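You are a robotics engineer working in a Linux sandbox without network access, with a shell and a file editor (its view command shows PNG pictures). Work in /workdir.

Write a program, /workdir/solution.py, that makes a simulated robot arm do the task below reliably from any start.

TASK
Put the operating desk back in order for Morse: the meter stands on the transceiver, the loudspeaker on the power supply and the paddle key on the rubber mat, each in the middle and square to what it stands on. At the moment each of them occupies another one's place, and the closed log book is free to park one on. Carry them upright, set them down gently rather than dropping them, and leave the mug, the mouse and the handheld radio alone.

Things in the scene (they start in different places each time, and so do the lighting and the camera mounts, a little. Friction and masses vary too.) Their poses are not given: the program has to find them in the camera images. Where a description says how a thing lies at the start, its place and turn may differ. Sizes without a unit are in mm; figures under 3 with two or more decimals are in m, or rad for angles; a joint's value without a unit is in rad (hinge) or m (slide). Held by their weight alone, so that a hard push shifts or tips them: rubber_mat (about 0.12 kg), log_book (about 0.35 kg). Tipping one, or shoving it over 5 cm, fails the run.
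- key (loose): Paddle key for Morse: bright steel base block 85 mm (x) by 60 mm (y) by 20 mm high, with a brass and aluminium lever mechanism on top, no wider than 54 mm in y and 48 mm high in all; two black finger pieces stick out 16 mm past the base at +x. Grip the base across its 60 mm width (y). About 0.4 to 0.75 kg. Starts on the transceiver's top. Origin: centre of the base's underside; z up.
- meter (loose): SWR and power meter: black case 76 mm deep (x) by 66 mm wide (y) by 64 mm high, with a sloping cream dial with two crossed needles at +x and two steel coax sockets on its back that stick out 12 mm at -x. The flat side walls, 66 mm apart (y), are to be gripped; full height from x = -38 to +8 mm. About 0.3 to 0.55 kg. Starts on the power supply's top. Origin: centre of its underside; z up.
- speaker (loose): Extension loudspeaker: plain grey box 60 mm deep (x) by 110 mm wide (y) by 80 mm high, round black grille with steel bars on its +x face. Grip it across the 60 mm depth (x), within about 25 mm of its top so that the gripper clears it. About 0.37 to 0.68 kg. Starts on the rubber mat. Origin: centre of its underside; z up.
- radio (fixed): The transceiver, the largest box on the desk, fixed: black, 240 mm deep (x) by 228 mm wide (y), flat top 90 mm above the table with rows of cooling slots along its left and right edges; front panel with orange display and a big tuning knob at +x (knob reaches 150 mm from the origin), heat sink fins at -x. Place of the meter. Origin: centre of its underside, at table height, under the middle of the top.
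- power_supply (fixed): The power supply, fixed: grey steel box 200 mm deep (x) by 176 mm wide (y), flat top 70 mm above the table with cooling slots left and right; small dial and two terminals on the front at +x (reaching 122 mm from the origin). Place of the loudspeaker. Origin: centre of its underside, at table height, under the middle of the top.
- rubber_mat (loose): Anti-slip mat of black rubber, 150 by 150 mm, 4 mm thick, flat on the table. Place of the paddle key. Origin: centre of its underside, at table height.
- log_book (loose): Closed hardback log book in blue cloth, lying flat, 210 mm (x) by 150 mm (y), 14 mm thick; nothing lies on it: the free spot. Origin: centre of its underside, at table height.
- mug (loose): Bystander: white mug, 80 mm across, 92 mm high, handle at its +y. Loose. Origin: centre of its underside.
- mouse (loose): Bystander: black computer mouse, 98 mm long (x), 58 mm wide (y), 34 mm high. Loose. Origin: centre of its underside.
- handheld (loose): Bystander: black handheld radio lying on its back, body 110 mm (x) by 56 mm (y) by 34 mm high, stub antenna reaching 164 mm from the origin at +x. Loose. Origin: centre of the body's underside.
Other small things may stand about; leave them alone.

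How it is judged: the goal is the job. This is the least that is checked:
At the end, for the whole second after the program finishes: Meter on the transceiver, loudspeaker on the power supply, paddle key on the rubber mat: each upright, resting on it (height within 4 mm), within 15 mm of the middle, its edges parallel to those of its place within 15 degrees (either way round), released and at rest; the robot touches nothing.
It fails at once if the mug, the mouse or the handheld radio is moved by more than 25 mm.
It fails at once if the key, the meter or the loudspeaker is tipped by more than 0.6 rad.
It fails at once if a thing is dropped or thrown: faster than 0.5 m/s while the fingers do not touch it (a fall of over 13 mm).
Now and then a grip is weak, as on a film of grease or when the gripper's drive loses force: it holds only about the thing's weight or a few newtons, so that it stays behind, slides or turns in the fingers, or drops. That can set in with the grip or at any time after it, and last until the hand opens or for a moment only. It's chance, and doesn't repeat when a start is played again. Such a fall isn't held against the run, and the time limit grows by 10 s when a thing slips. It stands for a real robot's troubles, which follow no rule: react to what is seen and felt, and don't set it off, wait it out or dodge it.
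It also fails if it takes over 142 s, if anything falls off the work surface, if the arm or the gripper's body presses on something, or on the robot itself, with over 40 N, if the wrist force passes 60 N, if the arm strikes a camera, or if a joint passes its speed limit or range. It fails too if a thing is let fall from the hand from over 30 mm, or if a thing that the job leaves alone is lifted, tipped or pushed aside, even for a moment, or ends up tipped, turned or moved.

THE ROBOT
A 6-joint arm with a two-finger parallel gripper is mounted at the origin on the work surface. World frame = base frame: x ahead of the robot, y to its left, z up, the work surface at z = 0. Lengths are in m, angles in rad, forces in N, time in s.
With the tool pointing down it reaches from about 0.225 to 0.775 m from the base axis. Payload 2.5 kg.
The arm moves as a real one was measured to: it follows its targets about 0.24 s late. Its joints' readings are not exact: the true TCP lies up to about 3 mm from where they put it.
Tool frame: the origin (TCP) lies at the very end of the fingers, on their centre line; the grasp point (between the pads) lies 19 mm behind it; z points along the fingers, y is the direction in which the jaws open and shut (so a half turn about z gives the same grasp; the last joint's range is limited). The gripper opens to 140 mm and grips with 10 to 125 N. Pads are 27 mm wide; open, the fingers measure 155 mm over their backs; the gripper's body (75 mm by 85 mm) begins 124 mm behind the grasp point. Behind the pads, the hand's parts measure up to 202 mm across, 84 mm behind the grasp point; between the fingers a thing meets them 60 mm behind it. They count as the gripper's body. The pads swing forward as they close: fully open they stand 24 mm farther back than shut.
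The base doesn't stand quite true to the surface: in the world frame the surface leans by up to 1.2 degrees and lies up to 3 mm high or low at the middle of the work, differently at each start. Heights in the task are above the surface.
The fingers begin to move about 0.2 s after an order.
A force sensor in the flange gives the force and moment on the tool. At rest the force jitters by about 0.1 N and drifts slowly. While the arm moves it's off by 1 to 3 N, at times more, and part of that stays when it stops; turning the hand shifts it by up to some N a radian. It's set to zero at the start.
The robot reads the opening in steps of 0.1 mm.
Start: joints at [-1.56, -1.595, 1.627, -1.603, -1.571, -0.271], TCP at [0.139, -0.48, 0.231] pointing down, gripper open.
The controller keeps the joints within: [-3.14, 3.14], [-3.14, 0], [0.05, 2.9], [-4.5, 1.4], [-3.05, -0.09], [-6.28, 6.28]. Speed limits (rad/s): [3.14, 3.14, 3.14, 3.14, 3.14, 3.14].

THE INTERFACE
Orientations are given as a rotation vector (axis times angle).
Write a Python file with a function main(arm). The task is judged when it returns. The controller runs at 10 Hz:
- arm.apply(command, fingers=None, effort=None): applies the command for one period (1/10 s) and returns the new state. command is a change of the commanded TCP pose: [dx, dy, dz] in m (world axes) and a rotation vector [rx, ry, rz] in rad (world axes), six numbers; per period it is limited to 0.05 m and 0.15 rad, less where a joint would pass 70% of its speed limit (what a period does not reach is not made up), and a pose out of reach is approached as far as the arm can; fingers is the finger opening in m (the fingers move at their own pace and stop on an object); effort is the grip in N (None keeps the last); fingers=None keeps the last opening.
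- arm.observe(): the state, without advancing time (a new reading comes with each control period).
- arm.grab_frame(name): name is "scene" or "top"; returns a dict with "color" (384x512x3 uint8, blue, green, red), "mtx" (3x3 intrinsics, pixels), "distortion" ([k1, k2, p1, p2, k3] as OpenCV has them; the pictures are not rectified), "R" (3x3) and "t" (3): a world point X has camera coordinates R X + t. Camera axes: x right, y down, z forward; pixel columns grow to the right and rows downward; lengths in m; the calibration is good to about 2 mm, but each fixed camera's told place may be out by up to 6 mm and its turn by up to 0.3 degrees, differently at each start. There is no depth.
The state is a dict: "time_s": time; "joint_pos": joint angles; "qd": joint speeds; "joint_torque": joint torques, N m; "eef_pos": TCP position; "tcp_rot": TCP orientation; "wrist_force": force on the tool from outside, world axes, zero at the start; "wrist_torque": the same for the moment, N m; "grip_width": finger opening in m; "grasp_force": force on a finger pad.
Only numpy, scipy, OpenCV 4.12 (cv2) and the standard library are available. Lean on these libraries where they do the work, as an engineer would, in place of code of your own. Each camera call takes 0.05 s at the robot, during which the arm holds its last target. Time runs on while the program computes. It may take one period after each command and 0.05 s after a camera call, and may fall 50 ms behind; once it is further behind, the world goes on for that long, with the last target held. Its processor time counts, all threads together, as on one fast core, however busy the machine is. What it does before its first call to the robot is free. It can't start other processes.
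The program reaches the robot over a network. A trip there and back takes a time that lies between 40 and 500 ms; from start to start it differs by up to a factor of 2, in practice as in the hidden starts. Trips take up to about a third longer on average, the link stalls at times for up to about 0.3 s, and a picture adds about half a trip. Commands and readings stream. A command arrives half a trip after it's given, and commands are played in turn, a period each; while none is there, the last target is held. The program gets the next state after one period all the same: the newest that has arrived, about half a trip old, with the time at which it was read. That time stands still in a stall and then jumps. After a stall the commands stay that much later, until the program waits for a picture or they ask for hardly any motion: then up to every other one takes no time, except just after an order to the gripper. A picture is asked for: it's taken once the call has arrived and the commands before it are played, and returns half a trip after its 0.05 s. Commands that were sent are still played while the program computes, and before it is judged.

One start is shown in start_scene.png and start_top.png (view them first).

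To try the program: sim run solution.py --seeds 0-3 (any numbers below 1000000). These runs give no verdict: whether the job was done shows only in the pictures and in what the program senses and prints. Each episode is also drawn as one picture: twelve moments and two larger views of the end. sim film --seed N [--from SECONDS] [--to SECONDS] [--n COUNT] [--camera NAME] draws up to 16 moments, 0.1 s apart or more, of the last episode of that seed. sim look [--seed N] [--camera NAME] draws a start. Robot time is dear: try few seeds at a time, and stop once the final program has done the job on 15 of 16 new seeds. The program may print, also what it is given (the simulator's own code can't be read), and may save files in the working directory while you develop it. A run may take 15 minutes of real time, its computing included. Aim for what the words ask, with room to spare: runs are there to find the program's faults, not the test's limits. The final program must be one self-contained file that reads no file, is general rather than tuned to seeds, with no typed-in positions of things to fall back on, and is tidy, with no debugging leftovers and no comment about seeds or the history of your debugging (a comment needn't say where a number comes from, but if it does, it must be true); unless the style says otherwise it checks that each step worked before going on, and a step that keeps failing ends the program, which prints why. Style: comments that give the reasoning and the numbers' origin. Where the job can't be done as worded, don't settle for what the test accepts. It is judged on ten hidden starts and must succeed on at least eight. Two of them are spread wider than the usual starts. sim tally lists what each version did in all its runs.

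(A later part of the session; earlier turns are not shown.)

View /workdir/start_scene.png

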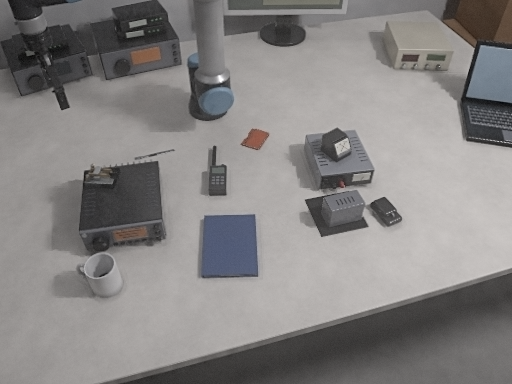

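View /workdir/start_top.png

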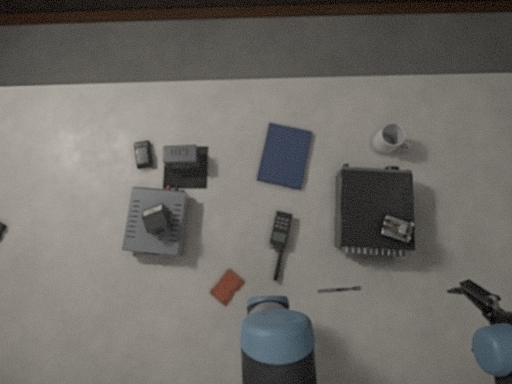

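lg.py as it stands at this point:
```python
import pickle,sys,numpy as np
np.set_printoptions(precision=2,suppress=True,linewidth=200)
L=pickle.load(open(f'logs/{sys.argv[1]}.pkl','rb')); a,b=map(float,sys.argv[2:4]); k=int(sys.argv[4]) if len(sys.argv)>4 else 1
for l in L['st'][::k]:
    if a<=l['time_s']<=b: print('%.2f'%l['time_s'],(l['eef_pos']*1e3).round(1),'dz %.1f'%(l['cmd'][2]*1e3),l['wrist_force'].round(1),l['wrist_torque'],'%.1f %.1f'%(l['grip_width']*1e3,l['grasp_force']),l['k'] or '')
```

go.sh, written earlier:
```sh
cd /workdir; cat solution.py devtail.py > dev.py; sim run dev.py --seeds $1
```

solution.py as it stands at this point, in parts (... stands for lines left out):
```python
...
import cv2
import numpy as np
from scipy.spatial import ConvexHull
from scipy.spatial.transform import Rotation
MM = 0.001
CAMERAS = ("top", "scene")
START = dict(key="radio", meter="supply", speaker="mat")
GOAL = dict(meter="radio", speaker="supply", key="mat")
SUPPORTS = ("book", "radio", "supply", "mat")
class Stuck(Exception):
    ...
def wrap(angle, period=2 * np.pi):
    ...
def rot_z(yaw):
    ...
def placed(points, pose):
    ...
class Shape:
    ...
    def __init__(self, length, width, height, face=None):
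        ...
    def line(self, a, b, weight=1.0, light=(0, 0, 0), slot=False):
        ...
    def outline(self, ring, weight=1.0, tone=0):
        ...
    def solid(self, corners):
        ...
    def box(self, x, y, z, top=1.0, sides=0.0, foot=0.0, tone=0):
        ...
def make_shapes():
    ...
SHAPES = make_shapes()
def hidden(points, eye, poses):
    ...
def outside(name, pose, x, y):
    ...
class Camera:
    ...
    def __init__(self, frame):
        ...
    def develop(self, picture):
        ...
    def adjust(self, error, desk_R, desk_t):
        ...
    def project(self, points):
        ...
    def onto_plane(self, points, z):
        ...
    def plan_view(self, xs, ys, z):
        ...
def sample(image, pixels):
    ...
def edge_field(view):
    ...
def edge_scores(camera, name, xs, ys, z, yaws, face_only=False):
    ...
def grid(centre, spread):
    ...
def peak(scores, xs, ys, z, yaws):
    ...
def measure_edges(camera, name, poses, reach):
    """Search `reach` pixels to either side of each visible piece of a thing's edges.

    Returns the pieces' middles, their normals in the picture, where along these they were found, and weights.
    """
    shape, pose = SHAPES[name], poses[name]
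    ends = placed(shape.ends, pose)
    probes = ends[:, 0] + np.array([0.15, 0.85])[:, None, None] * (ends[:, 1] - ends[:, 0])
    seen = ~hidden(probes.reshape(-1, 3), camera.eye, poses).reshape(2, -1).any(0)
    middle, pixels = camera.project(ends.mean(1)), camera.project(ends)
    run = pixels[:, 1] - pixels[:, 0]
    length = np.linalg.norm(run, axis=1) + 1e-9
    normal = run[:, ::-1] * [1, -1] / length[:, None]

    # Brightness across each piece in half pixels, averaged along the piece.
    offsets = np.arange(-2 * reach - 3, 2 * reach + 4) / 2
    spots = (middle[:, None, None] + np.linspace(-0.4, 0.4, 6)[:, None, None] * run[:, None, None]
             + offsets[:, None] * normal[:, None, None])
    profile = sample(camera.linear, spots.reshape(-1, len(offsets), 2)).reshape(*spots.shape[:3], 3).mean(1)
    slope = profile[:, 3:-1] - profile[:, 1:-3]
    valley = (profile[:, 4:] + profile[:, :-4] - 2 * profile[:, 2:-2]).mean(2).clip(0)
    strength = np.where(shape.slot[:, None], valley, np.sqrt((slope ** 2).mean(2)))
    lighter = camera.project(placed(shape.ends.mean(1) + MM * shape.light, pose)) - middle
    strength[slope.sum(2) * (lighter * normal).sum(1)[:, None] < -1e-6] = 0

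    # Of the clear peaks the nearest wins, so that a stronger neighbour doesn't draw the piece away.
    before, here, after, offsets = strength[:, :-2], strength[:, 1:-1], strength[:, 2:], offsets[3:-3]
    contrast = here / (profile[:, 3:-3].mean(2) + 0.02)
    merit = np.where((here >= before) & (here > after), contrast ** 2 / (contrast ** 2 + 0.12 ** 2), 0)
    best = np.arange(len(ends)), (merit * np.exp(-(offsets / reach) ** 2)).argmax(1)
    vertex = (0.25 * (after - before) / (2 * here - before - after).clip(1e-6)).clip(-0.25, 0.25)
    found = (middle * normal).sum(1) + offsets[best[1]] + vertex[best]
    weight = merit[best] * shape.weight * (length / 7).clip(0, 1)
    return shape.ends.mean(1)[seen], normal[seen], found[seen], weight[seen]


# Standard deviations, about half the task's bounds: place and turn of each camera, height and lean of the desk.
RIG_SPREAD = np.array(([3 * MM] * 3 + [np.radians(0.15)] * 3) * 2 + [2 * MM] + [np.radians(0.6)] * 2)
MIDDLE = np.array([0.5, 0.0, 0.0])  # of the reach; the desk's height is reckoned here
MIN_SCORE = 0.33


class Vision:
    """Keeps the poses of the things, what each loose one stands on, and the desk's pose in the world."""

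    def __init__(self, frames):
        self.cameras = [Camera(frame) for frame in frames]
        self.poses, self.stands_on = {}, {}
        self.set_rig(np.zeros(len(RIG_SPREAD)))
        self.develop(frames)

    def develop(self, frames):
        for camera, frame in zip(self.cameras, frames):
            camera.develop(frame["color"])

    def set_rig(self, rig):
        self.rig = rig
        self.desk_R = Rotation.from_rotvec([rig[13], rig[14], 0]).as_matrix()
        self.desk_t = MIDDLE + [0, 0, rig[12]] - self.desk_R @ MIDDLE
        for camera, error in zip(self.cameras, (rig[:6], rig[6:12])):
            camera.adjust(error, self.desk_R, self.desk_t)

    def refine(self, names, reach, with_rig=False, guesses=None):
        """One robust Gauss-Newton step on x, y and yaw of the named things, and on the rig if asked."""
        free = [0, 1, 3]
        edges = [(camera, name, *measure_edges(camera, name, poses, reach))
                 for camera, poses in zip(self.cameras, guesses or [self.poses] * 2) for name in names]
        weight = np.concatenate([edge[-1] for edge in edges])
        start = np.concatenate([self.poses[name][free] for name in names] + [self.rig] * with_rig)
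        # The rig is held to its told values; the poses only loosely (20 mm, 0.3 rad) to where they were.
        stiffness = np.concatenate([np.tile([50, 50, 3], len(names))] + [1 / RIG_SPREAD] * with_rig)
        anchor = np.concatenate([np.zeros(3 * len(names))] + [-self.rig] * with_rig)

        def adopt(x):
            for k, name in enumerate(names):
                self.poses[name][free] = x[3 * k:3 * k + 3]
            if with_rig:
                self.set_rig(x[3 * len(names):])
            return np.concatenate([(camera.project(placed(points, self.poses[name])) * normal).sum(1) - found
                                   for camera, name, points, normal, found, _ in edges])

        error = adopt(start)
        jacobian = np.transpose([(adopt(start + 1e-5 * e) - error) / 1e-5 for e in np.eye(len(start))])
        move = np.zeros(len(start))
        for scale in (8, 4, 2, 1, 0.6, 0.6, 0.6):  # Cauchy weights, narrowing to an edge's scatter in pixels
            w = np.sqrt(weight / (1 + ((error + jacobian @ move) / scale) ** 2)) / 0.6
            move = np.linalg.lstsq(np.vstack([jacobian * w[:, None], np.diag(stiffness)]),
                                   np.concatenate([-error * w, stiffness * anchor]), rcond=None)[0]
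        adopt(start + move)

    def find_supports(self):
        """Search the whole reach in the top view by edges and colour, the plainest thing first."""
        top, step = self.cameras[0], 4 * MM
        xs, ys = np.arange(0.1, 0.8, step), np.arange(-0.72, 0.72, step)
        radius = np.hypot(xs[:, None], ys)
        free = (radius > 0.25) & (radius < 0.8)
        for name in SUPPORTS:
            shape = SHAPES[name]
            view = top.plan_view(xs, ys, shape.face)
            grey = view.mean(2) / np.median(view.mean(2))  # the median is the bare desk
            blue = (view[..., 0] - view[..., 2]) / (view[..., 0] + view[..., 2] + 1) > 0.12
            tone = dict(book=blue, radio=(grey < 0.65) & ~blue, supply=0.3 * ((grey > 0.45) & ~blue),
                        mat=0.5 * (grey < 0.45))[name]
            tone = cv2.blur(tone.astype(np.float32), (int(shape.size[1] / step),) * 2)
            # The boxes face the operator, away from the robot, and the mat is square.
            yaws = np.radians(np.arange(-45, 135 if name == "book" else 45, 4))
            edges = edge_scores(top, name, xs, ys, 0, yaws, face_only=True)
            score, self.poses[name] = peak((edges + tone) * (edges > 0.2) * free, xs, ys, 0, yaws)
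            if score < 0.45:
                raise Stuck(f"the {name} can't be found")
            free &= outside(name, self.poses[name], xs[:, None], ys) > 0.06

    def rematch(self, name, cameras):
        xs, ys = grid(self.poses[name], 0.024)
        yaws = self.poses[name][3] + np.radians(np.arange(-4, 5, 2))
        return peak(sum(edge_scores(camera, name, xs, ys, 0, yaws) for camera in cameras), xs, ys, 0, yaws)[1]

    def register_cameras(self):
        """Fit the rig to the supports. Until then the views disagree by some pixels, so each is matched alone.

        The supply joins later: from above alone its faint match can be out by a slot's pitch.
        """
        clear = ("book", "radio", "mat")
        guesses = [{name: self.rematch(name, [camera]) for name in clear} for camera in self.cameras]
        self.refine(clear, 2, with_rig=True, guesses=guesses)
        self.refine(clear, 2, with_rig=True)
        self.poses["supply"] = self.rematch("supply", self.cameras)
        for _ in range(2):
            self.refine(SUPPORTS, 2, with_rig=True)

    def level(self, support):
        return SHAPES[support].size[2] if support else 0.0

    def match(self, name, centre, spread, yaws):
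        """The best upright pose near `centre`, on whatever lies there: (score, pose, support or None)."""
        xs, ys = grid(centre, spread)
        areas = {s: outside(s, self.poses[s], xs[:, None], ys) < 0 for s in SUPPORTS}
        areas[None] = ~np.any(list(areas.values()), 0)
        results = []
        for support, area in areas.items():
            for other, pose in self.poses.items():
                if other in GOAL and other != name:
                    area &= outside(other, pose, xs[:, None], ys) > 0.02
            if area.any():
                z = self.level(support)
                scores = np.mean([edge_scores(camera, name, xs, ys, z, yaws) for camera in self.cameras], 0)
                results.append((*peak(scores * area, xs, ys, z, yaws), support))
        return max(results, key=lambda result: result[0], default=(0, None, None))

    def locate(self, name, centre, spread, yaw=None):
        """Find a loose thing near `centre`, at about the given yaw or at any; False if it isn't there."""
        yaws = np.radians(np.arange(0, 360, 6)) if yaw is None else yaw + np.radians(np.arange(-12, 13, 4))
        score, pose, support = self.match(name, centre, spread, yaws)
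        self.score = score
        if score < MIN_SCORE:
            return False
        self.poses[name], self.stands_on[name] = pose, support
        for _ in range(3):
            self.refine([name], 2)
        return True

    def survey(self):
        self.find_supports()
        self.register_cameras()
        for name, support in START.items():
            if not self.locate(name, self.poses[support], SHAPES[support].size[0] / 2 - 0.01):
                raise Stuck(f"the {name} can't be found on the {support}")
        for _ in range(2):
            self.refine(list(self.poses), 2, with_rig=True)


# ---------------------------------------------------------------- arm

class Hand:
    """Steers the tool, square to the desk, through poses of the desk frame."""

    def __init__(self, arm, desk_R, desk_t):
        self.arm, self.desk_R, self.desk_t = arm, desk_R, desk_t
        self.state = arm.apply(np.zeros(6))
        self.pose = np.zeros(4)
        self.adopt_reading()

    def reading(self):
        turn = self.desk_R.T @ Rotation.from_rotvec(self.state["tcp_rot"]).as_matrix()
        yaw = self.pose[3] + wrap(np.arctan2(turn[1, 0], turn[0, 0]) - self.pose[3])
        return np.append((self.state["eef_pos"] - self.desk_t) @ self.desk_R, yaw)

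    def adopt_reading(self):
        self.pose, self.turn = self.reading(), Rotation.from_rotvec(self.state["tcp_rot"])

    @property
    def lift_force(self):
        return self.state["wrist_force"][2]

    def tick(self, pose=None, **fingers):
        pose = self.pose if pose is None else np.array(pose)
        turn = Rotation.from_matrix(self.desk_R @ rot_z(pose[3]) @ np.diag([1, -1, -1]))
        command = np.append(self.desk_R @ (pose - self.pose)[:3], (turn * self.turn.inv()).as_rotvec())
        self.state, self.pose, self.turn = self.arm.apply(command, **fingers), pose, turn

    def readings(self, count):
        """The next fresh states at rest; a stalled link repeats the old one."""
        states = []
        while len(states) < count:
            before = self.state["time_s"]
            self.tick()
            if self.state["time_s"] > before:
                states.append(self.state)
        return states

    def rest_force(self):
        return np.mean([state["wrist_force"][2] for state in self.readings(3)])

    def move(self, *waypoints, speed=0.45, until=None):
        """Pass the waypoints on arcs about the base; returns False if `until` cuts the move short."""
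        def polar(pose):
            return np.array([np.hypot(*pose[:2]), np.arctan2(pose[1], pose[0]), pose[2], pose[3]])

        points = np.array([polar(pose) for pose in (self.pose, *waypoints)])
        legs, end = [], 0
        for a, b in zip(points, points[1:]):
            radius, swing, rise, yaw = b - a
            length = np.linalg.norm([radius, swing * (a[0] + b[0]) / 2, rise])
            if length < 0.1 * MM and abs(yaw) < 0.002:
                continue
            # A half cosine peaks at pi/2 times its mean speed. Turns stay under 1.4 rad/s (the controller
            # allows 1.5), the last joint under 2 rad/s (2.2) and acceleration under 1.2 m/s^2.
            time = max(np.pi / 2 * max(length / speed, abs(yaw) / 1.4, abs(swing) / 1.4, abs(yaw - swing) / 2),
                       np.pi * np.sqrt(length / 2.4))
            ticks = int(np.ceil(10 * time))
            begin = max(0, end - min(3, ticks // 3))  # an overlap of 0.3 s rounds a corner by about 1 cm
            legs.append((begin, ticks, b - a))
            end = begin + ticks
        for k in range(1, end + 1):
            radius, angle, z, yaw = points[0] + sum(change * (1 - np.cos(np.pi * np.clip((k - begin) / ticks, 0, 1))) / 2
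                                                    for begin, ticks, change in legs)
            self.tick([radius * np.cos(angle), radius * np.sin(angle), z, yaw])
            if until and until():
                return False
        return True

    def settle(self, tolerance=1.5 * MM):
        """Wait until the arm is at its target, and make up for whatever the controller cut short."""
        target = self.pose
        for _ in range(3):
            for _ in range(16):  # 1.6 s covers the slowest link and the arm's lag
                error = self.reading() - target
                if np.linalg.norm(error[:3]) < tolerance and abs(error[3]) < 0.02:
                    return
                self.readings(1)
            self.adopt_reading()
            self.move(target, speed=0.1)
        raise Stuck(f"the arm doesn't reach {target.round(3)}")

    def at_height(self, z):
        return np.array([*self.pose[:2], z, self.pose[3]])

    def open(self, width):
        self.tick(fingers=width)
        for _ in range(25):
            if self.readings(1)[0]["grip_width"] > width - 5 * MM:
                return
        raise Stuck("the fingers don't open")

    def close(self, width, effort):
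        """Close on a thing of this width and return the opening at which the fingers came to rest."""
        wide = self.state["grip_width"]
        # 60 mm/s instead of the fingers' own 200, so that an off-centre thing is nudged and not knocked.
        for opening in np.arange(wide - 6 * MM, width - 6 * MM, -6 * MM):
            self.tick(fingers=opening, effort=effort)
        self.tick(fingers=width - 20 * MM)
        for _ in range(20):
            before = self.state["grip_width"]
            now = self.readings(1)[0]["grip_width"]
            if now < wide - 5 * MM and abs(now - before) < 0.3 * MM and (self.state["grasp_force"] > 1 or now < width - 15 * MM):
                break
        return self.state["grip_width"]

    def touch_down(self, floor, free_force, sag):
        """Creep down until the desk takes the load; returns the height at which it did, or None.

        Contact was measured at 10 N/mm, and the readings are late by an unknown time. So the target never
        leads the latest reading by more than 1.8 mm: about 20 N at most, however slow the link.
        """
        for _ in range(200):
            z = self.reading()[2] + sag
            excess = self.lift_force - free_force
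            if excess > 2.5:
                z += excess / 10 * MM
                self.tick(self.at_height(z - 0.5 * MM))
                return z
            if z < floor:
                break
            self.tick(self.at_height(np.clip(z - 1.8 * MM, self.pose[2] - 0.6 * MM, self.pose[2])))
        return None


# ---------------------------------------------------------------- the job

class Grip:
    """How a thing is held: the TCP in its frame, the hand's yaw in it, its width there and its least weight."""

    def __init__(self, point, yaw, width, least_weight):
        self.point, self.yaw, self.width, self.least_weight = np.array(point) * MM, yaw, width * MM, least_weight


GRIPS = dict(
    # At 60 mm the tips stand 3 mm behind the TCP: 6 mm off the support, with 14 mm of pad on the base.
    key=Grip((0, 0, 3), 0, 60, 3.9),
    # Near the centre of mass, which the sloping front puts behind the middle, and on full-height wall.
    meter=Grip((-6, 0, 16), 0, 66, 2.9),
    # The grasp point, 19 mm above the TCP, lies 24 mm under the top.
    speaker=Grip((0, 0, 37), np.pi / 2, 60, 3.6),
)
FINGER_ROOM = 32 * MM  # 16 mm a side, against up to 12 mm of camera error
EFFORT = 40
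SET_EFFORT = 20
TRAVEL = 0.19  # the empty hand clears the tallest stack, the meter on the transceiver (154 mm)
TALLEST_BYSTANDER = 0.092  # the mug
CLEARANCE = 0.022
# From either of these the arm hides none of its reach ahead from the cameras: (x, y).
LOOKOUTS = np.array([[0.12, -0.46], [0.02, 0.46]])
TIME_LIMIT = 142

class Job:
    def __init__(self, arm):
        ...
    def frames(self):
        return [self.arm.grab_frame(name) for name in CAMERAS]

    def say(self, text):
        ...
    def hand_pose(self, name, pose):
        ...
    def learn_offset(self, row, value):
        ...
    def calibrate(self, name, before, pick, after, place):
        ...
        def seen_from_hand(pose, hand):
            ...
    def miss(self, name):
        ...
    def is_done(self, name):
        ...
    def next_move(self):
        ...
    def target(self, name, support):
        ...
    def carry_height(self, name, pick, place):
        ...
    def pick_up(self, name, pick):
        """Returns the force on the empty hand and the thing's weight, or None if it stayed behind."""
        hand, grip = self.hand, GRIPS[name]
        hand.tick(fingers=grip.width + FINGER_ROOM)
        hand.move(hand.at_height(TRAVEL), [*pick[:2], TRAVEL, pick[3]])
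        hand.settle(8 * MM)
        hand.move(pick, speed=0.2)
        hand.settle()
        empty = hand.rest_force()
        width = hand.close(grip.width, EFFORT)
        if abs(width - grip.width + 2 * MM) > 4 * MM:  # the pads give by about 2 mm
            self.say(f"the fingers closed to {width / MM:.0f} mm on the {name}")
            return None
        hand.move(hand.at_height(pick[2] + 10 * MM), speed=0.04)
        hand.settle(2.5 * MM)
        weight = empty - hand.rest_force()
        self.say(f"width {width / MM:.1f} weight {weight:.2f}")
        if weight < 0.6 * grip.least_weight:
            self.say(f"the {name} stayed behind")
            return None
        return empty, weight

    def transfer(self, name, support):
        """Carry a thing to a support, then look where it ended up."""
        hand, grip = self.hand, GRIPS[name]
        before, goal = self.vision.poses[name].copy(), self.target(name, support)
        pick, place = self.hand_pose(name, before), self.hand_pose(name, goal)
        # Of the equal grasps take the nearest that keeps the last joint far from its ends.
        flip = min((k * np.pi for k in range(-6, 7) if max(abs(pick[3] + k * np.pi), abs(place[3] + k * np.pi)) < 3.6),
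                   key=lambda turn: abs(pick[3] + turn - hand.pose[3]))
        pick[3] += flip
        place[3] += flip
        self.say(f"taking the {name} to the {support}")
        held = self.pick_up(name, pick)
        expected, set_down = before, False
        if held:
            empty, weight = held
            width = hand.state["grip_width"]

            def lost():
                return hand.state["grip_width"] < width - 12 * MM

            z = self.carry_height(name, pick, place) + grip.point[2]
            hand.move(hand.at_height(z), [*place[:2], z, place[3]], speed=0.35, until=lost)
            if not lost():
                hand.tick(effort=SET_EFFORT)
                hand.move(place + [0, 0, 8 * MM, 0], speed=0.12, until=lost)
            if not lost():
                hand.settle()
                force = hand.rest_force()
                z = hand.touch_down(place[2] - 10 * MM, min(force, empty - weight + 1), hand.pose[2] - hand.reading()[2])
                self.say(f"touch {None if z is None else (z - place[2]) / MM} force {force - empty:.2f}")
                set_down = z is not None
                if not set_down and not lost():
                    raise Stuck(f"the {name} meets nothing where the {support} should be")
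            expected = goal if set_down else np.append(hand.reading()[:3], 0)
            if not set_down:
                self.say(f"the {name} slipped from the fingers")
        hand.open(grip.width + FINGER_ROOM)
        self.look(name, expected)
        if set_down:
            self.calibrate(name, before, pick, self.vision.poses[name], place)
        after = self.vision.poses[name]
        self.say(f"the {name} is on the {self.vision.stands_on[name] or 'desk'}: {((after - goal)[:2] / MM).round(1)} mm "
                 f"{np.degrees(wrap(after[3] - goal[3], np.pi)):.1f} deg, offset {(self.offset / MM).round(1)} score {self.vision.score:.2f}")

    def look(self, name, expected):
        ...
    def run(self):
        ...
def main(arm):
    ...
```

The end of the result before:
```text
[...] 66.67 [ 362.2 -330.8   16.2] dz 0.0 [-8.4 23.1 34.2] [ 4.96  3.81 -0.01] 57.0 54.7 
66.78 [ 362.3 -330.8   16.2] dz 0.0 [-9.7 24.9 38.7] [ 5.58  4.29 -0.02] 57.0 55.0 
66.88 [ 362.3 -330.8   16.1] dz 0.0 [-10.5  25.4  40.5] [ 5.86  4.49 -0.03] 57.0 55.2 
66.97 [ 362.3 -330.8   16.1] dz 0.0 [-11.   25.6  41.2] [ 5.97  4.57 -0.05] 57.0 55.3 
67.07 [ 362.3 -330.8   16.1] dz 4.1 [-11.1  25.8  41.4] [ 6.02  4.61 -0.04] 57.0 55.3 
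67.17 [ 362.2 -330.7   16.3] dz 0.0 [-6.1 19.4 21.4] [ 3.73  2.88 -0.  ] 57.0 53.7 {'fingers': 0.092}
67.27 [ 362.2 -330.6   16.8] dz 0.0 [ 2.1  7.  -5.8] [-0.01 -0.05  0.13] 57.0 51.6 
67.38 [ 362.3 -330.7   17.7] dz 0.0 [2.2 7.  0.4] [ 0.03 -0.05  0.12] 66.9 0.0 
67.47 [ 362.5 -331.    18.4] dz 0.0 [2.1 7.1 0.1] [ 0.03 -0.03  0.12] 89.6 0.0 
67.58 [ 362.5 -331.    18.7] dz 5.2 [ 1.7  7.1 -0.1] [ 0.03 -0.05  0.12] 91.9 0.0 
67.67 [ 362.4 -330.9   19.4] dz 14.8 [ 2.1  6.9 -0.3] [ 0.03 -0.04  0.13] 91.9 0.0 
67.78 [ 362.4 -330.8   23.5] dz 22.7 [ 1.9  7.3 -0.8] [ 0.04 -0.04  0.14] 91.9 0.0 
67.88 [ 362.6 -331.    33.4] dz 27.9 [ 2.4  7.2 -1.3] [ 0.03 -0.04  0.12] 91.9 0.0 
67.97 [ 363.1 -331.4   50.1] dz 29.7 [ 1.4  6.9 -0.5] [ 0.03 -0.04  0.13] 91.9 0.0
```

```bash
cd /workdir; cat solution.py > exp2.py; cat >> exp2.py <<'E'

def main(arm):
    j=Job(arm); h=j.hand
    def pr(t): s=h.state; print(t,'z %.1f'%(h.reading()[2]*1e3),s['wrist_force'].round(1),s['wrist_torque'].round(2),'%.1f %.1f'%(s['grip_width']*1e3,s['grasp_force']))
    for name,eff in (('meter',15),('speaker',20),('key',15)):
        g=GRIPS[name]; pick=j.hand_pose(name,j.vision.poses[name]); pick[3]=wrap(pick[3],np.pi); pick[2]+=.008 if name!='key' else .005
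        h.tick(fingers=g.width+.032); h.move(h.at_height(TRAVEL),[*pick[:2],TRAVEL,pick[3]],pick); h.settle()
        pr(name+' empty'); h.close(g.width,eff); h.readings(3); pr('closed')
        for k in range(8 if name!='key' else 6):
            h.tick(h.at_height(h.pose[2]-.001)); h.readings(5); pr('push')
            if h.lift_force>38: break
        if name=='speaker':
            h.tick(fingers=g.width-.02,effort=10); h.readings(8); pr('effort10')
        h.open(g.width+.032)
    h.move(h.at_height(TRAVEL))
E
sim run exp2.py --seeds 2-3
```

```text
seed 2: ran (32.72 s, 1.94 s of it while the program computed)
  peaks (forces smoothed over 0.04 s; joint_speed as a share of its limit): {'wrist_N': 49.25, 'joint_speed': 0.24}
  printed:
    meter empty z 94.8 [-0.6  2.   0.4] [-0.06  0.02 -0.01] 98.1 0.0
    closed z 94.2 [-0.8  2.   1.4] [-0.25  0.06 -0.01] 65.6 16.9
    push z 94.0 [-4.1  3.2 11.7] [0.43 1.11 0.02] 65.6 17.7
    push z 93.9 [-5.6  3.9 20.5] [0.89 1.7  0.04] 65.6 18.4
    push z 93.7 [-8.3  4.7 29.1] [1.22 2.44 0.03] 65.6 19.0
    push z 93.5 [-9.7  5.2 37.1] [1.44 2.87 0.08] 65.6 19.5
    push z 92.7 [-9.1  5.9 38.5] [1.5  2.51 0.11] 65.6 19.9
    speaker empty z 50.5 [-2.9  2.9  0.2] [-0.06 -0.    0.01] 91.9 0.0
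    closed z 49.5 [0.2 1.1 3.1] [-0.63 -1.06 -0.  ] 59.3 22.0
    push z 49.3 [-3.3 -1.7 12.6] [-1.41  0.36  0.03] 59.3 22.8
    push z 49.2 [-7.  -4.9 22.8] [-2.26  1.89  0.08] 59.3 23.7
    push z 48.9 [-9.4 -7.4 30.8] [-2.9   2.7  -0.04] 59.3 24.2
    push z 48.5 [-11.2  -9.5  36.8] [-3.54  3.13 -0.07] 59.3 24.4
    push z 48.3 [-14.  -12.1  45.2] [-4.34  4.05 -0.13] 59.3 25.5
    effort10 z 48.3 [-14.4 -12.5  45.8] [-4.39  4.14 -0.12] 59.3 25.6
    key empty z 99.3 [-0.6  2.3 -0.3] [-0.05  0.02 -0.01] 91.9 0.0
    closed z 98.2 [-0.5  1.9  2.4] [-0.33  0.12 -0.  ] 59.2 16.1
    push z 98.1 [-4.1  4.8 13.5] [1.02 1.05 0.01] 59.2 16.9
    push z 97.9 [-5.3  6.4 24. ] [1.74 1.43 0.03] 59.2 17.6
    push z 97.5 [-5.8  7.6 30.4] [2.06 1.62 0.13] 59.2 18.0
    push z 96.8 [-5.1  8.5 34.3] [2.29 1.49 0.18] 59.2 18.4
    push z 95.9 [-4.1  7.8 33.9] [2.16 1.03 0.2 ] 59.2 18.7
    push z 95.2 [-5.2  8.9 38.2] [2.73 1.25 0.19] 59.2 19.3
seed 3: ran (31.33 s, 1.79 s of it while the program computed)
  peaks (forces smoothed over 0.04 s; joint_speed as a share of its limit): {'wrist_N': 48.26, 'joint_speed': 0.62}
  printed:
    meter empty z 94.8 [-2.2 -0.   0. ] [-0.01  0.07 -0.  ] 98.1 0.0
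    closed z 94.1 [-2.3  0.1  1.5] [ 0.24  0.11 -0.01] 65.8 16.3
    push z 94.0 [-6.5  1.1 10.2] [0.88 1.52 0.07] 65.8 16.8
    push z 93.9 [-8.4  1.8 19.1] [1.36 2.38 0.13] 65.8 17.4
    push z 93.6 [-10.2   2.5  25.2] [1.56 2.78 0.07] 65.8 17.2
    push z 93.4 [-12.9   3.8  32.2] [1.7  3.27 0.  ] 65.8 17.2
    push z 92.5 [-8.2  2.8 31.1] [ 1.35  1.7  -0.17] 65.8 14.9
    push z 91.4 [-5.4  1.9 28.2] [ 1.16  0.84 -0.19] 65.8 14.1
    push z 90.5 [-4.8  2.4 28.6] [ 1.2   0.69 -0.21] 65.8 14.3
    push z 89.6 [-5.2  2.9 29.6] [ 1.27  0.68 -0.19] 65.8 14.6
    speaker empty z 49.7 [-0.2 -0.6 -0.7] [-0.02  0.05  0.01] 91.9 0.0
    closed z 49.5 [3.8 0.5 2.9] [ 0.21 -1.23 -0.04] 59.4 21.4
    push z 49.3 [-1.5 -2.9 18.4] [-1.17  1.   -0.08] 59.4 22.6
    push z 49.1 [-5.9 -6.3 31.9] [-2.15  2.75 -0.33] 59.4 23.8
    push z 48.8 [-11.8  -9.6  45.7] [-3.21  4.46 -0.6 ] 59.4 25.1
    effort10 z 48.8 [-12.   -9.9  45.8] [-3.19  4.41 -0.63] 59.4 25.1
    key empty z 99.4 [-3.  -2.2 -0.5] [-0.05  0.08  0.02] 91.9 0.0
    closed z 98.2 [-4.4 -1.9  2.7] [0.02 0.71 0.02] 59.0 16.8
    push z 98.0 [-7.5  2.4 16. ] [1.46 1.81 0.04] 59.0 17.8
    push z 97.8 [-9.9  5.2 29. ] [2.68 2.72 0.07] 59.0 18.8
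    push z 97.6 [-11.9   7.8  39.5] [3.37 3.05 0.11] 59.0 19.6
seed 2 drawn, picture: /workdir/pics/film_29_2.png
seed 3 drawn, picture: /workdir/pics/film_29_3.png
2 run
```

```bash
cd /workdir; python3 - <<'E'
s=open('solution.py').read()
a=s.index("    def touch_down"); b=s.index("# ---------------------------------------------------------------- the job")
s=s[:a]+'''    def touch_down(self, height, unloaded, until):
        """Creep down until the hand presses on what it holds, which should happen at about `height`.

        Contact was measured at 9 to 14 N/mm, and readings come late. So the target leads the latest reading
        only a little, however slow the link: 4 mm where only a thing that has slid can touch, then 2 mm.
        `unloaded` is the force on the hand with the thing's weight off it. Returns the height reached.
        """
        for _ in range(400):
            z = self.reading()[2]
            load = self.lift_force - unloaded
            if load > 3:  # enough to flatten a thing that hangs askew
                self.tick(self.at_height(z + (load - 2) / 14 * MM))  # ease off to about 2 N
                break
            if z < height - 10 * MM or until():
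                break
            lead = np.interp(z - height, [5 * MM, 8 * MM], [2 * MM, 4 * MM])
            self.tick(self.at_height(np.clip(z - lead, self.pose[2] - lead / 2.5, self.pose[2])))
        return z


'''+s[b:]
a=s.index("            if not lost():\n                hand.tick(effort"); b=s.index("            expected = goal if")
s=s[:a]+'''            if not lost():
                hand.move(place + [0, 0, grip.slide + 6 * MM, 0], speed=0.15, until=lost)
            if not lost():
                hand.settle()
                hanging = hand.rest_force()
                unloaded = min(hanging + weight, empty + 1.5)
                for _ in range(3):
                    z = hand.touch_down(place[2], unloaded, lost)
                    hand.readings(3)
                    force = hand.rest_force()
                    self.say(f"touch {(z - place[2]) / MM:.1f} hanging {hanging - empty:.2f} then {force - unloaded:.1f}")
                    if lost() or force > unloaded - weight / 2:
                        break
                else:
                    raise Stuck(f"the {name} meets nothing where the {support} should be")
                set_down = not lost()
'''+s[b:]
s=s.replace("EFFORT = 40\nSET_EFFORT = 20\n","EFFORT = 13\n")
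s=s.replace("width, least_weight):\n","width, slide, least_weight):\n        self.slide = slide * MM\n").replace("0, 60, 3.9)","0, 60, 14, 3.9)").replace("0, 66, 2.9)","0, 66, 44, 2.9)").replace("2, 60, 3.6)","2, 60, 40, 3.6)")
s=s.replace("if abs(width - grip.width + 2 * MM) > 4 * MM:  # the pads give by about 2 mm","if abs(width - grip.width) > 4 * MM:")
s=s.replace('''        return [self.arm.grab_frame(name) for name in CAMERAS]
''','''        """A frame of each camera; the top one is twice as noisy, so three of its pictures are averaged."""
        tops = [self.arm.grab_frame("top") for _ in range(3)]
        top = dict(tops[0], color=np.mean([frame["color"] for frame in tops], 0))
        return [top, self.arm.grab_frame("scene")]
''')
open('solution.py','w').write(s)
E
time bash go.sh 1-8
```

```text
seed 1: ran (90.7 s, 1.87 s of it while the program computed)
  peaks (forces smoothed over 0.04 s; joint_speed as a share of its limit): {'wrist_N': 26.15, 'joint_speed': 0.47}
  printed:
      2.4 s  taking the key to the book
      9.5 s  width 59.3 weight 6.60
     17.3 s  touch -0.2 hanging -6.25 then -2.9
     19.6 s  the key is on the book: [-2.3 13.8] mm 0.6 deg, offset [ 0.8 -6.9] score 0.60
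     19.6 s  taking the meter to the radio
     27.3 s  width 65.8 weight 4.34
     36.5 s  touch -1.8 hanging -4.42 then -0.3
     39.3 s  the meter is on the radio: [-0.2  1.2] mm 0.4 deg, offset [ 1.1 -7.1] score 0.53
     39.3 s  taking the speaker to the supply
     50.2 s  width 59.7 weight 6.89
     50.9 s  the speaker slipped from the fingers
     52.8 s  the speaker is on the mat: [-283.2 -164.7] mm 20.9 deg, offset [ 1.1 -7.1] score 0.54
     52.8 s  taking the speaker to the supply
     58.5 s  width 59.7 weight 6.54
     66.1 s  touch -0.5 hanging -6.26 then -0.1
     68.5 s  the speaker is on the supply: [2.4 3. ] mm 0.4 deg, offset [-0.4 -7. ] score 0.37
     68.5 s  taking the key to the mat
     79.1 s  width 59.4 weight 6.32
     86.7 s  touch 4.1 hanging -5.68 then -1.3
     88.9 s  the key is on the mat: [ 0.  -0.5] mm -0.0 deg, offset [-0.4 -7. ] score 0.69
    The desk is in order.
    log 0.04133
seed 2: ran (87.2 s, 2.07 s of it while the program computed)
  peaks (forces smoothed over 0.04 s; joint_speed as a share of its limit): {'wrist_N': 22.47, 'joint_speed': 0.57}
  printed:
      2.6 s  taking the key to the book
      8.2 s  width 59.4 weight 7.10
     16.0 s  touch -2.4 hanging -6.82 then -2.2
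     19.0 s  the key is on the book: [3.3 8. ] mm 2.6 deg, offset [-2.7 -4.7] score 0.51
     19.0 s  taking the meter to the radio
     29.6 s  width 66.0 weight 4.49
     38.6 s  touch 1.6 hanging -4.96 then -3.6
     39.8 s  touch 1.7 hanging -4.96 then -1.9
     41.8 s  the meter is on the radio: [ 1.  -1.8] mm 0.9 deg, offset [-3.  -3.6] score 0.46
     41.8 s  taking the speaker to the supply
     50.9 s  width 59.7 weight 6.35
     60.2 s  touch 1.3 hanging -6.06 then -3.9
     61.3 s  touch 1.1 hanging -6.06 then -3.6
     62.4 s  touch 1.0 hanging -6.06 then -2.1
     64.9 s  the speaker is on the supply: [ 0.6 -0. ] mm 1.6 deg, offset [-3.2 -3.4] score 0.42
     64.9 s  taking the key to the mat
     74.8 s  width 59.8 weight 7.37
     81.6 s  touch 0.5 hanging -7.15 then -3.9
     82.7 s  touch 0.2 hanging -7.15 then -0.9
     85.3 s  the key is on the mat: [-3.2  1.5] mm -0.7 deg, offset [-2.5 -4.5] score 0.69
    The desk is in order.
    log 0.05892
seed 3: ran (84.65 s, 1.87 s of it while the program computed)
  peaks (forces smoothed over 0.04 s; joint_speed as a share of its limit): {'wrist_N': 28.71, 'joint_speed': 0.58}
  printed:
      2.4 s  taking the key to the book
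      9.6 s  width 59.4 weight 7.00
     17.8 s  touch 0.1 hanging -6.69 then -1.5
     21.1 s  the key is on the book: [-0.6  0.5] mm -1.0 deg, offset [ 0.5 -0.3] score 0.57
     21.1 s  taking the meter to the radio
     31.7 s  width 66.0 weight 4.54
     40.9 s  touch 0.1 hanging -4.55 then -1.5
     42.9 s  the meter is on the radio: [-0.2 -0.4] mm 0.3 deg, offset [ 0.5 -0.2] score 0.58
     42.9 s  taking the speaker to the supply
     51.2 s  width 59.8 weight 6.07
     60.2 s  touch 0.2 hanging -6.38 then 3.1
     62.6 s  the speaker is on the supply: [ 0.3 -0.6] mm 0.7 deg, offset [ 0.4 -0.2] score 0.44
     62.6 s  taking the key to the mat
     73.2 s  width 59.3 weight 7.54
     80.2 s  touch 0.2 hanging -6.77 then -2.7
     82.7 s  the key is on the mat: [-0.2 -0.2] mm 0.9 deg, offset [ 0.4 -0.1] score 0.64
    The desk is in order.
    log 0.01665
seed 4: ran (83.59 s, 1.93 s of it while the program computed)
  peaks (forces smoothed over 0.04 s; joint_speed as a share of its limit): {'wrist_N': 22.71, 'joint_speed': 0.56}
  printed:
      2.5 s  taking the key to the book
      9.9 s  width 59.3 weight 4.65
     18.1 s  touch 0.1 hanging -4.10 then -0.0
     20.6 s  the key is on the book: [-1.5  5.6] mm 1.5 deg, offset [ 1.4 -3.6] score 0.54
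     20.6 s  taking the meter to the radio
     27.2 s  width 65.7 weight 4.40
     35.7 s  touch 0.1 hanging -4.91 then -1.6
     38.5 s  the meter is on the radio: [-0.1  0.7] mm -0.5 deg, offset [ 1.3 -4. ] score 0.50
     38.5 s  taking the speaker to the supply
     47.0 s  width 59.7 weight 4.80
     57.5 s  touch 0.8 hanging -4.35 then 1.1
     60.0 s  the speaker is on the supply: [-1.4 -3.1] mm 0.7 deg, offset [ 2.2 -3.2] score 0.47
     60.0 s  taking the key to the mat
     68.6 s  width 59.6 weight 4.72
     79.3 s  touch -0.4 hanging -4.99 then 0.3
     81.7 s  the key is on the mat: [-0.7  0.8] mm -0.5 deg, offset [ 2.3 -3.2] score 0.52
    The desk is in order.
    log 0.02097
seed 5: ran (79.93 s, 1.88 s of it while the program computed)
  peaks (forces smoothed over 0.04 s; joint_speed as a share of its limit): {'wrist_N': 18.43, 'joint_speed': 0.59}
  printed:
      2.6 s  taking the key to the book
     10.5 s  width 59.7 weight 5.61
     17.5 s  touch 0.7 hanging -4.90 then -1.5
     20.3 s  the key is on the book: [ 1.9 -2. ] mm 4.0 deg, offset [-1.6  0.3] score 0.56
     20.3 s  taking the meter to the radio
     28.1 s  width 65.7 weight 4.28
     39.4 s  touch -0.7 hanging -4.54 then -2.5
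     40.5 s  touch -0.8 hanging -4.54 then -0.7
     42.7 s  the meter is on the radio: [-0.2  1. ] mm 0.5 deg, offset [-1.9 -0.1] score 0.54
     42.7 s  taking the speaker to the supply
     49.9 s  width 59.8 weight 6.45
     59.8 s  touch -0.7 hanging -5.94 then 1.3
     61.7 s  the speaker is on the supply: [ 0.2 -1.5] mm 0.1 deg, offset [-2.2 -0.1] score 0.47
     61.7 s  taking the key to the mat
     68.5 s  width 60.0 weight 5.04
     75.0 s  touch 1.2 hanging -4.79 then 1.7
     78.0 s  the key is on the mat: [-1.6 -0.4] mm -1.9 deg, offset [-1.7  0.3] score 0.67
    The desk is in order.
    log 0.06196
seed 6: ran (89.31 s, 2.17 s of it while the program computed)
  peaks (forces smoothed over 0.04 s; joint_speed as a share of its limit): {'wrist_N': 34.81, 'joint_speed': 0.47}
  printed:
      2.8 s  taking the key to the book
      9.1 s  width 59.4 weight 4.58
     16.8 s  touch 0.1 hanging -4.54 then -2.5
     18.0 s  touch -0.1 hanging -4.54 then -4.4
     19.2 s  touch 0.1 hanging -4.54 then -1.5
     22.2 s  the key is on the book: [0.1 0. ] mm 1.1 deg, offset [-0.1 -0.1] score 0.55
     22.2 s  taking the meter to the radio
     33.3 s  width 65.7 weight 5.61
     42.8 s  touch 0.5 hanging -5.70 then 0.3
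     45.3 s  the meter is on the radio: [-2.9  0.8] mm 1.1 deg, offset [0.7 0.6] score 0.43
     45.3 s  taking the speaker to the supply
     56.1 s  width 59.7 weight 6.30
     67.7 s  touch 0.3 hanging -6.00 then -4.1
     68.9 s  touch 0.2 hanging -6.00 then 0.6
     71.0 s  the speaker is on the supply: [ 2.4 -2.9] mm 1.8 deg, offset [0.3 0.7] score 0.44
     71.0 s  taking the key to the mat
     78.7 s  width 59.7 weight 4.76
     85.7 s  touch 0.0 hanging -4.20 then -4.7
     86.8 s  touch -0.0 hanging -4.20 then -4.3
     87.9 s  touch -0.1 hanging -4.20 then -4.5
    Stopped: the key meets nothing where the mat should be.
    log 0.01024
seed 7: ran (20.42 s, 1.87 s of it while the program computed)
  peaks (forces smoothed over 0.04 s; joint_speed as a share of its limit): {'wrist_N': 28.97, 'joint_speed': 0.57}
  printed:
      2.4 s  taking the key to the book
      9.0 s  width 59.3 weight 6.16
     16.8 s  touch -0.8 hanging -5.36 then -3.5
     17.9 s  touch -0.8 hanging -5.36 then -5.4
     19.0 s  touch -0.8 hanging -5.36 then -3.3
    Stopped: the key meets nothing where the book should be.
    log 0.02638
seed 8: ran (85.18 s, 2.06 s of it while the program computed)
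  peaks (forces smoothed over 0.04 s; joint_speed as a share of its limit): {'wrist_N': 23.82, 'joint_speed': 0.47}
  printed:
      2.6 s  taking the key to the book
      8.6 s  width 59.3 weight 7.89
     15.9 s  touch 0.6 hanging -7.51 then -1.5
     18.8 s  the key is on the book: [ 3.4 -3. ] mm -0.2 deg, offset [-3.1  0.5] score 0.53
     18.8 s  taking the meter to the radio
     29.8 s  width 66.2 weight 3.84
     38.5 s  touch 0.4 hanging -3.88 then -0.4
     41.0 s  the meter is on the radio: [1.  0.3] mm -1.7 deg, offset [-3.3  0.5] score 0.48
     41.0 s  taking the speaker to the supply
     51.6 s  width 59.7 weight 5.34
     63.1 s  touch -0.6 hanging -5.27 then -4.6
     64.1 s  touch -0.7 hanging -5.27 then -0.2
     66.1 s  the speaker is on the supply: [-0.2 -3.2] mm 0.7 deg, offset [-3.5  0.4] score 0.47
     66.1 s  taking the key to the mat
     74.0 s  width 59.3 weight 7.43
     80.8 s  touch 0.6 hanging -7.40 then -0.9
     83.3 s  the key is on the mat: [-1.1  1.3] mm 0.8 deg, offset [-3.2  0.5] score 0.70
    The desk is in order.
    log 0.04888
seed 1 drawn, picture: /workdir/pics/film_37_1.png
seed 2 drawn, picture: /workdir/pics/film_37_2.png
seed 3 drawn, picture: /workdir/pics/film_37_3.png
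seed 4 drawn, picture: /workdir/pics/film_37_4.png
seed 5 drawn, picture: /workdir/pics/film_37_5.png
seed 6 drawn, picture: /workdir/pics/film_37_6.png
seed 7 drawn, picture: /workdir/pics/film_37_7.png
seed 8 drawn, picture: /workdir/pics/film_37_8.png
8 run

real	2m5.649s
user	0m0.030s
sys	0m0.008s
```

```bash
cd /workdir; python3 lg.py 0.02638 15.3 18; echo; python3 lg.py 0.01024 84.3 86; echo; python3 lg.py 0.04133 48.8 51.5; echo;  python3 lg.py 0.04888 61.5 63.1
```

```text
15.32 [383.  273.2  22.9] dz -0.7 [ 0.4 -0.4 -5.3] [-0.04 -0.01 -0.  ] 59.3 14.2 
15.41 [383.  273.2  22.4] dz -0.6 [-0.3 -0.5 -5.5] [-0.05  0.   -0.01] 59.3 14.2 
15.52 [383.  273.2  21.9] dz -0.5 [-0.1 -0.  -5.4] [-0.04  0.   -0.01] 59.3 14.2 
15.62 [383.  273.2  21.3] dz -0.6 [-0.5 -0.5 -5.5] [-0.05  0.   -0.01] 59.3 14.2 
15.72 [383.  273.2  20.7] dz -0.6 [-0.1 -0.6 -5.3] [-0.05 -0.   -0.01] 59.3 14.2 
15.82 [383.  273.2  20.2] dz -0.6 [-0.2  0.1 -5.7] [-0.04  0.   -0.01] 59.3 14.2 
15.92 [383.  273.2  19.6] dz -0.6 [ 0.1 -0.1 -5.5] [-0.03  0.    0.  ] 59.3 14.2 
16.01 [383.1 273.2  19.2] dz -0.6 [-1.  -0.8 -1. ] [-0.13  0.24  0.02] 59.3 14.5 
16.12 [383.4 273.4  19. ] dz -0.4 [-3.1 -1.7  8.3] [-0.3   0.85  0.02] 59.3 15.2 
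16.21 [383.7 273.5  18.9] dz 2.2 [-5.5 -2.8 16.4] [-0.58  1.62  0.04] 59.3 15.9 
16.32 [384.  273.6  18.8] dz 0.0 [-6.8 -3.4 22.3] [-0.82  2.3   0.04] 59.3 16.4 
16.42 [383.9 273.6  18.9] dz 0.0 [-1.4 -0.8  7.3] [-0.02  0.3   0.02] 59.3 15.2 
16.52 [383.7 273.5  19. ] dz 0.0 [ 1.1  0.2 -0.3] [ 0.31 -0.46 -0.03] 59.3 14.6 
16.61 [383.5 273.4  19.1] dz 0.0 [ 0.7  0.4 -2. ] [ 0.23 -0.33 -0.02] 59.3 14.5 
16.72 [383.4 273.4  19.1] dz 0.0 [ 0.5 -0.  -2.7] [ 0.18 -0.27 -0.03] 59.3 14.4 
16.81 [383.3 273.4  19.2] dz 0.0 [ 0.9 -0.2 -2.9] [ 0.16 -0.25 -0.01] 59.3 14.4 
16.91 [383.3 273.3  19.2] dz -0.8 [ 0.7 -0.2 -3. ] [ 0.15 -0.24 -0.02] 59.3 14.4 
17.01 [383.3 273.3  19.2] dz -0.8 [ 0.9 -0.2 -2.9] [ 0.13 -0.21 -0.02] 59.3 14.4 
17.12 [383.4 273.3  19. ] dz -0.6 [-2.1 -1.6  3.6] [-0.21  0.56  0.02] 59.3 14.9 
17.22 [383.6 273.5  18.9] dz -0.1 [-4.2 -2.7 13.5] [-0.48  1.31  0.03] 59.3 15.7 
17.32 [384.  273.6  18.8] dz 2.6 [-7.1 -4.  23.8] [-0.86  2.39  0.03] 59.3 16.5 
17.42 [384.1 273.7  18.8] dz 0.0 [-7.7 -3.9 25.7] [-0.91  2.57  0.03] 59.3 16.7 
17.51 [384.  273.6  18.9] dz 0.0 [-0.6 -0.5  6.7] [0.07 0.11 0.01] 59.3 15.1 
17.61 [383.7 273.5  19.1] dz 0.0 [ 0.9  0.3 -1.1] [ 0.23 -0.37 -0.03] 59.3 14.5 
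17.72 [383.3 273.4  19.2] dz 0.0 [ 0.7 -0.1 -3.7] [ 0.12 -0.18 -0.02] 59.3 14.3 
17.82 [383.2 273.3  19.3] dz 0.0 [ 0.3 -0.1 -4.4] [ 0.06 -0.12 -0.02] 59.3 14.3 
17.92 [383.1 273.3  19.3] dz 0.0 [ 0.3  0.4 -5. ] [ 0.04 -0.09 -0.01] 59.3 14.2 

84.32 [321.4 322.8  14. ] dz -0.7 [ 2.5 -7.1 -4.4] [-0.22 -0.1  -0.2 ] 59.6 13.6 
84.42 [321.4 322.8  13.5] dz -0.5 [ 2.8 -6.8 -4. ] [-0.22 -0.09 -0.19] 59.6 13.6 
84.51 [321.4 322.8  13. ] dz -0.5 [ 2.6 -7.4 -4.2] [-0.21 -0.09 -0.21] 59.6 13.6 
84.62 [321.4 322.8  12.4] dz -0.5 [ 2.7 -7.3 -4. ] [-0.21 -0.09 -0.21] 59.6 13.6 
84.72 [321.4 322.8  11.8] dz -0.6 [ 2.5 -6.7 -3.9] [-0.2  -0.09 -0.2 ] 59.6 13.6 
84.81 [321.4 322.8  11.4] dz -0.5 [ 2.6 -7.2 -3.9] [-0.22 -0.1  -0.19] 59.6 13.6 
84.92 [321.4 322.8  10.8] dz -0.5 [ 1.7 -7.3 -1.3] [-0.31  0.17 -0.18] 59.7 13.8 
85.02 [321.4 322.8  10.6] dz -0.6 [ -4.6 -11.7  14.9] [-1.64  2.4  -0.21] 59.7 14.9 
85.12 [321.5 322.8  10.4] dz 2.7 [ -9.4 -14.2  26.1] [-2.66  3.9  -0.35] 59.7 15.8 
85.22 [321.6 322.9  10.3] dz 0.0 [-10.8 -15.1  30.4] [-3.06  4.38 -0.49] 59.7 16.1 
85.32 [321.5 322.8  10.5] dz 0.0 [ -2.6 -10.3   8.3] [-1.35  1.5  -0.34] 59.7 14.1 
85.42 [321.5 322.8  10.7] dz 0.0 [ 2.8 -7.4 -3.9] [-0.26 -0.16 -0.19] 59.6 13.5 
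85.52 [321.4 322.8  10.9] dz 0.0 [ 2.5 -7.  -3.9] [-0.22 -0.08 -0.19] 59.6 13.5 
85.62 [321.4 322.8  11. ] dz 0.0 [ 2.4 -7.5 -4.2] [-0.21 -0.09 -0.2 ] 59.6 13.5 
85.71 [321.4 322.8  11.1] dz 0.0 [ 2.4 -7.4 -4. ] [-0.21 -0.09 -0.19] 59.6 13.5 
85.82 [321.4 322.8  11.1] dz -0.8 [ 2.4 -7.3 -4. ] [-0.22 -0.09 -0.2 ] 59.6 13.5 
85.92 [321.4 322.8  11.1] dz -0.8 [ 2.6 -7.1 -4.1] [-0.21 -0.09 -0.19] 59.6 13.5 

48.89 [ 366.6 -335.5   40.6] dz 0.0 [0.5 0.4 0.6] [-0.03 -0.03  0.01] 67.0 0.0 {'fingers': 0.039999999999999994}
48.99 [ 366.  -336.    40.8] dz 0.0 [-14.1  -2.6  10.9] [-1.09  4.58 -0.15] 61.2 5.9 
49.09 [ 366.1 -336.2   41. ] dz 0.0 [-5.  -1.9  6.2] [-0.76  1.91  0.01] 59.7 14.1 
49.18 [ 366.1 -336.2   41. ] dz 0.0 [-5.1 -2.   5.8] [-0.76  1.91  0.02] 59.7 14.1 
49.29 [ 366.1 -336.2   41. ] dz 1.5 [-4.8 -1.9  5.9] [-0.76  1.91  0.01] 59.7 14.1 
49.39 [ 366.1 -336.2   41. ] dz 3.5 [-4.1 -3.3  2.8] [-1.09  1.64  0.03] 59.7 13.9 
49.48 [ 366.3 -335.6   41.1] dz 3.5 [ 0.6 -0.4 -6.1] [-0.15 -0.08  0.01] 59.7 13.8 
49.59 [ 366.4 -335.1   42.6] dz 1.5 [ 0.   0.2 -6.4] [-0.03 -0.03  0.01] 59.7 13.9 
49.68 [ 366.4 -335.1   44.9] dz 0.0 [ 0.1 -0.2 -6.4] [-0.03 -0.03  0.  ] 59.7 13.9 
49.79 [ 366.5 -335.2   47.5] dz 0.0 [ 0.1  0.1 -6.2] [-0.03 -0.03  0.  ] 59.7 13.9 
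49.89 [ 366.5 -335.2   48.9] dz 0.0 [ 0.2 -0.  -6.1] [-0.03 -0.03  0.01] 59.7 13.9 
49.99 [ 366.5 -335.2   49.6] dz 0.0 [ 0.1  0.1 -6.3] [-0.03 -0.03  0.  ] 59.7 13.9 
50.08 [ 366.5 -335.2   49.9] dz 0.0 [ 0.2  0.3 -6.4] [-0.04 -0.03  0.01] 59.7 13.9 
50.19 [ 366.5 -335.2   50. ] dz 0.0 [-0.1 -0.  -6.1] [-0.03 -0.03  0.  ] 59.7 13.9 
50.29 [ 366.5 -335.2   50.1] dz 5.0 [-0.2  0.2 -6.1] [-0.04 -0.03  0.  ] 59.7 13.9 
50.39 [ 366.5 -335.1   50.3] dz 13.9 [ 0.5  0.1 -6.1] [-0.03 -0.02 -0.  ] 59.7 13.9 
50.49 [ 366.7 -335.3   52.7] dz 20.0 [ 1.5  0.1 -3.1] [ 0.01 -0.28 -0.02] 59.6 13.6 
50.58 [ 366.8 -335.3   58.6] dz 22.2 [ 1.2  0.4 -4.3] [ 0.1  -0.31 -0.02] 59.6 13.5 
50.69 [ 367.1 -335.6   71.9] dz 20.0 [ 1.3  0.6 -3.9] [ 0.08 -0.26 -0.03] 59.3 13.5 
50.79 [ 367.7 -336.    89. ] dz 13.8 [-0.1  0.1 -0.3] [-0.03  0.    0.01] 50.3 0.0 
50.89 [ 369.5 -336.3  108. ] dz 4.8 [0.5 0.4 1. ] [-0.03  0.03  0.  ] 40.0 0.0 
50.98 [ 373.4 -335.7  123.9] dz 0.0 [-1.1  0.2  1.1] [-0.03  0.06  0.  ] 40.0 0.0 {'fingers': 0.092}
51.09 [ 381.5 -333.9  137.5] dz 0.0 [0.7 0.7 0.7] [ 0.01 -0.08 -0.  ] 40.0 0.0 
51.19 [ 387.4 -332.2  144.3] dz 0.0 [0.8 0.6 0.1] [ 0.02 -0.08 -0.01] 40.9 0.0 
51.29 [ 390.5 -331.2  147.6] dz 0.0 [ 0.5  0.8 -0.1] [ 0.   -0.06  0.  ] 64.5 0.0 
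51.38 [ 391.9 -330.8  149. ] dz 0.0 [ 0.3  0.3 -0.2] [ 0.01 -0.04  0.  ] 87.3 0.0 
51.49 [ 392.6 -330.5  149.8] dz 3.7 [-0.1  0.1 -0.2] [ 0.01 -0.04  0.  ] 91.9 0.0 

61.60 [ 452.8 -366.2  110.8] dz -0.5 [ 9.6  9.8 -4.6] [ 0.01 -0.01  0.02] 59.7 14.2 
61.69 [ 452.8 -366.2  110.2] dz -0.8 [ 9.5  9.6 -5.1] [ 0.01 -0.01  0.02] 59.7 14.2 
61.80 [ 452.8 -366.2  109.6] dz -0.7 [ 9.5  9.6 -4.7] [ 0.01 -0.01  0.02] 59.7 14.2 
61.89 [ 452.8 -366.2  109. ] dz -0.6 [ 9.4  9.4 -4.7] [ 0.02 -0.01  0.02] 59.7 14.2 
62.00 [ 452.8 -366.2  108.2] dz -0.6 [ 9.5  9.6 -4.8] [0.01 0.   0.01] 59.7 14.2 
62.10 [ 452.8 -366.2  107.6] dz -0.7 [ 9.4  9.5 -4.9] [ 0.02 -0.01  0.03] 59.7 14.2 
62.19 [ 452.8 -366.2  107. ] dz -0.7 [10.   9.7 -4.4] [ 0.02 -0.01  0.03] 59.7 14.2 
62.29 [ 452.8 -366.4  106.4] dz -0.6 [ 8.8 10.4  1. ] [0.31 0.5  0.03] 59.7 14.8 
62.40 [ 452.8 -366.4  106.3] dz -0.6 [ 6.7 13.4  9.8] [ 1.36  1.49 -0.01] 59.7 15.6 
62.50 [ 452.9 -366.5  106.1] dz 2.4 [ 5.5 15.3 15.7] [1.92 1.94 0.03] 59.7 16.0 
62.59 [ 453.  -366.5  106.2] dz 0.0 [ 6.5 14.2 11.2] [1.5  1.59 0.04] 59.7 15.7 
62.69 [ 452.9 -366.4  106.3] dz 0.0 [ 8.6 11.7  2.3] [0.56 0.62 0.08] 59.7 14.9 
62.80 [ 452.9 -366.4  106.3] dz 0.0 [ 9.6  9.5 -2.5] [0.02 0.02 0.06] 59.7 14.5 
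62.90 [ 452.9 -366.4  106.3] dz 0.0 [ 9.7  9.2 -4.3] [-0.09 -0.12  0.02] 59.7 14.4 
63.00 [ 452.8 -366.3  106.4] dz 0.0 [ 9.7  9.4 -4.1] [-0.04 -0.07  0.03] 59.7 14.3 
63.10 [ 452.8 -366.3  106.4] dz 0.0 [ 9.6  9.6 -4.4] [-0.04 -0.04  0.03] 59.7 14.3
```

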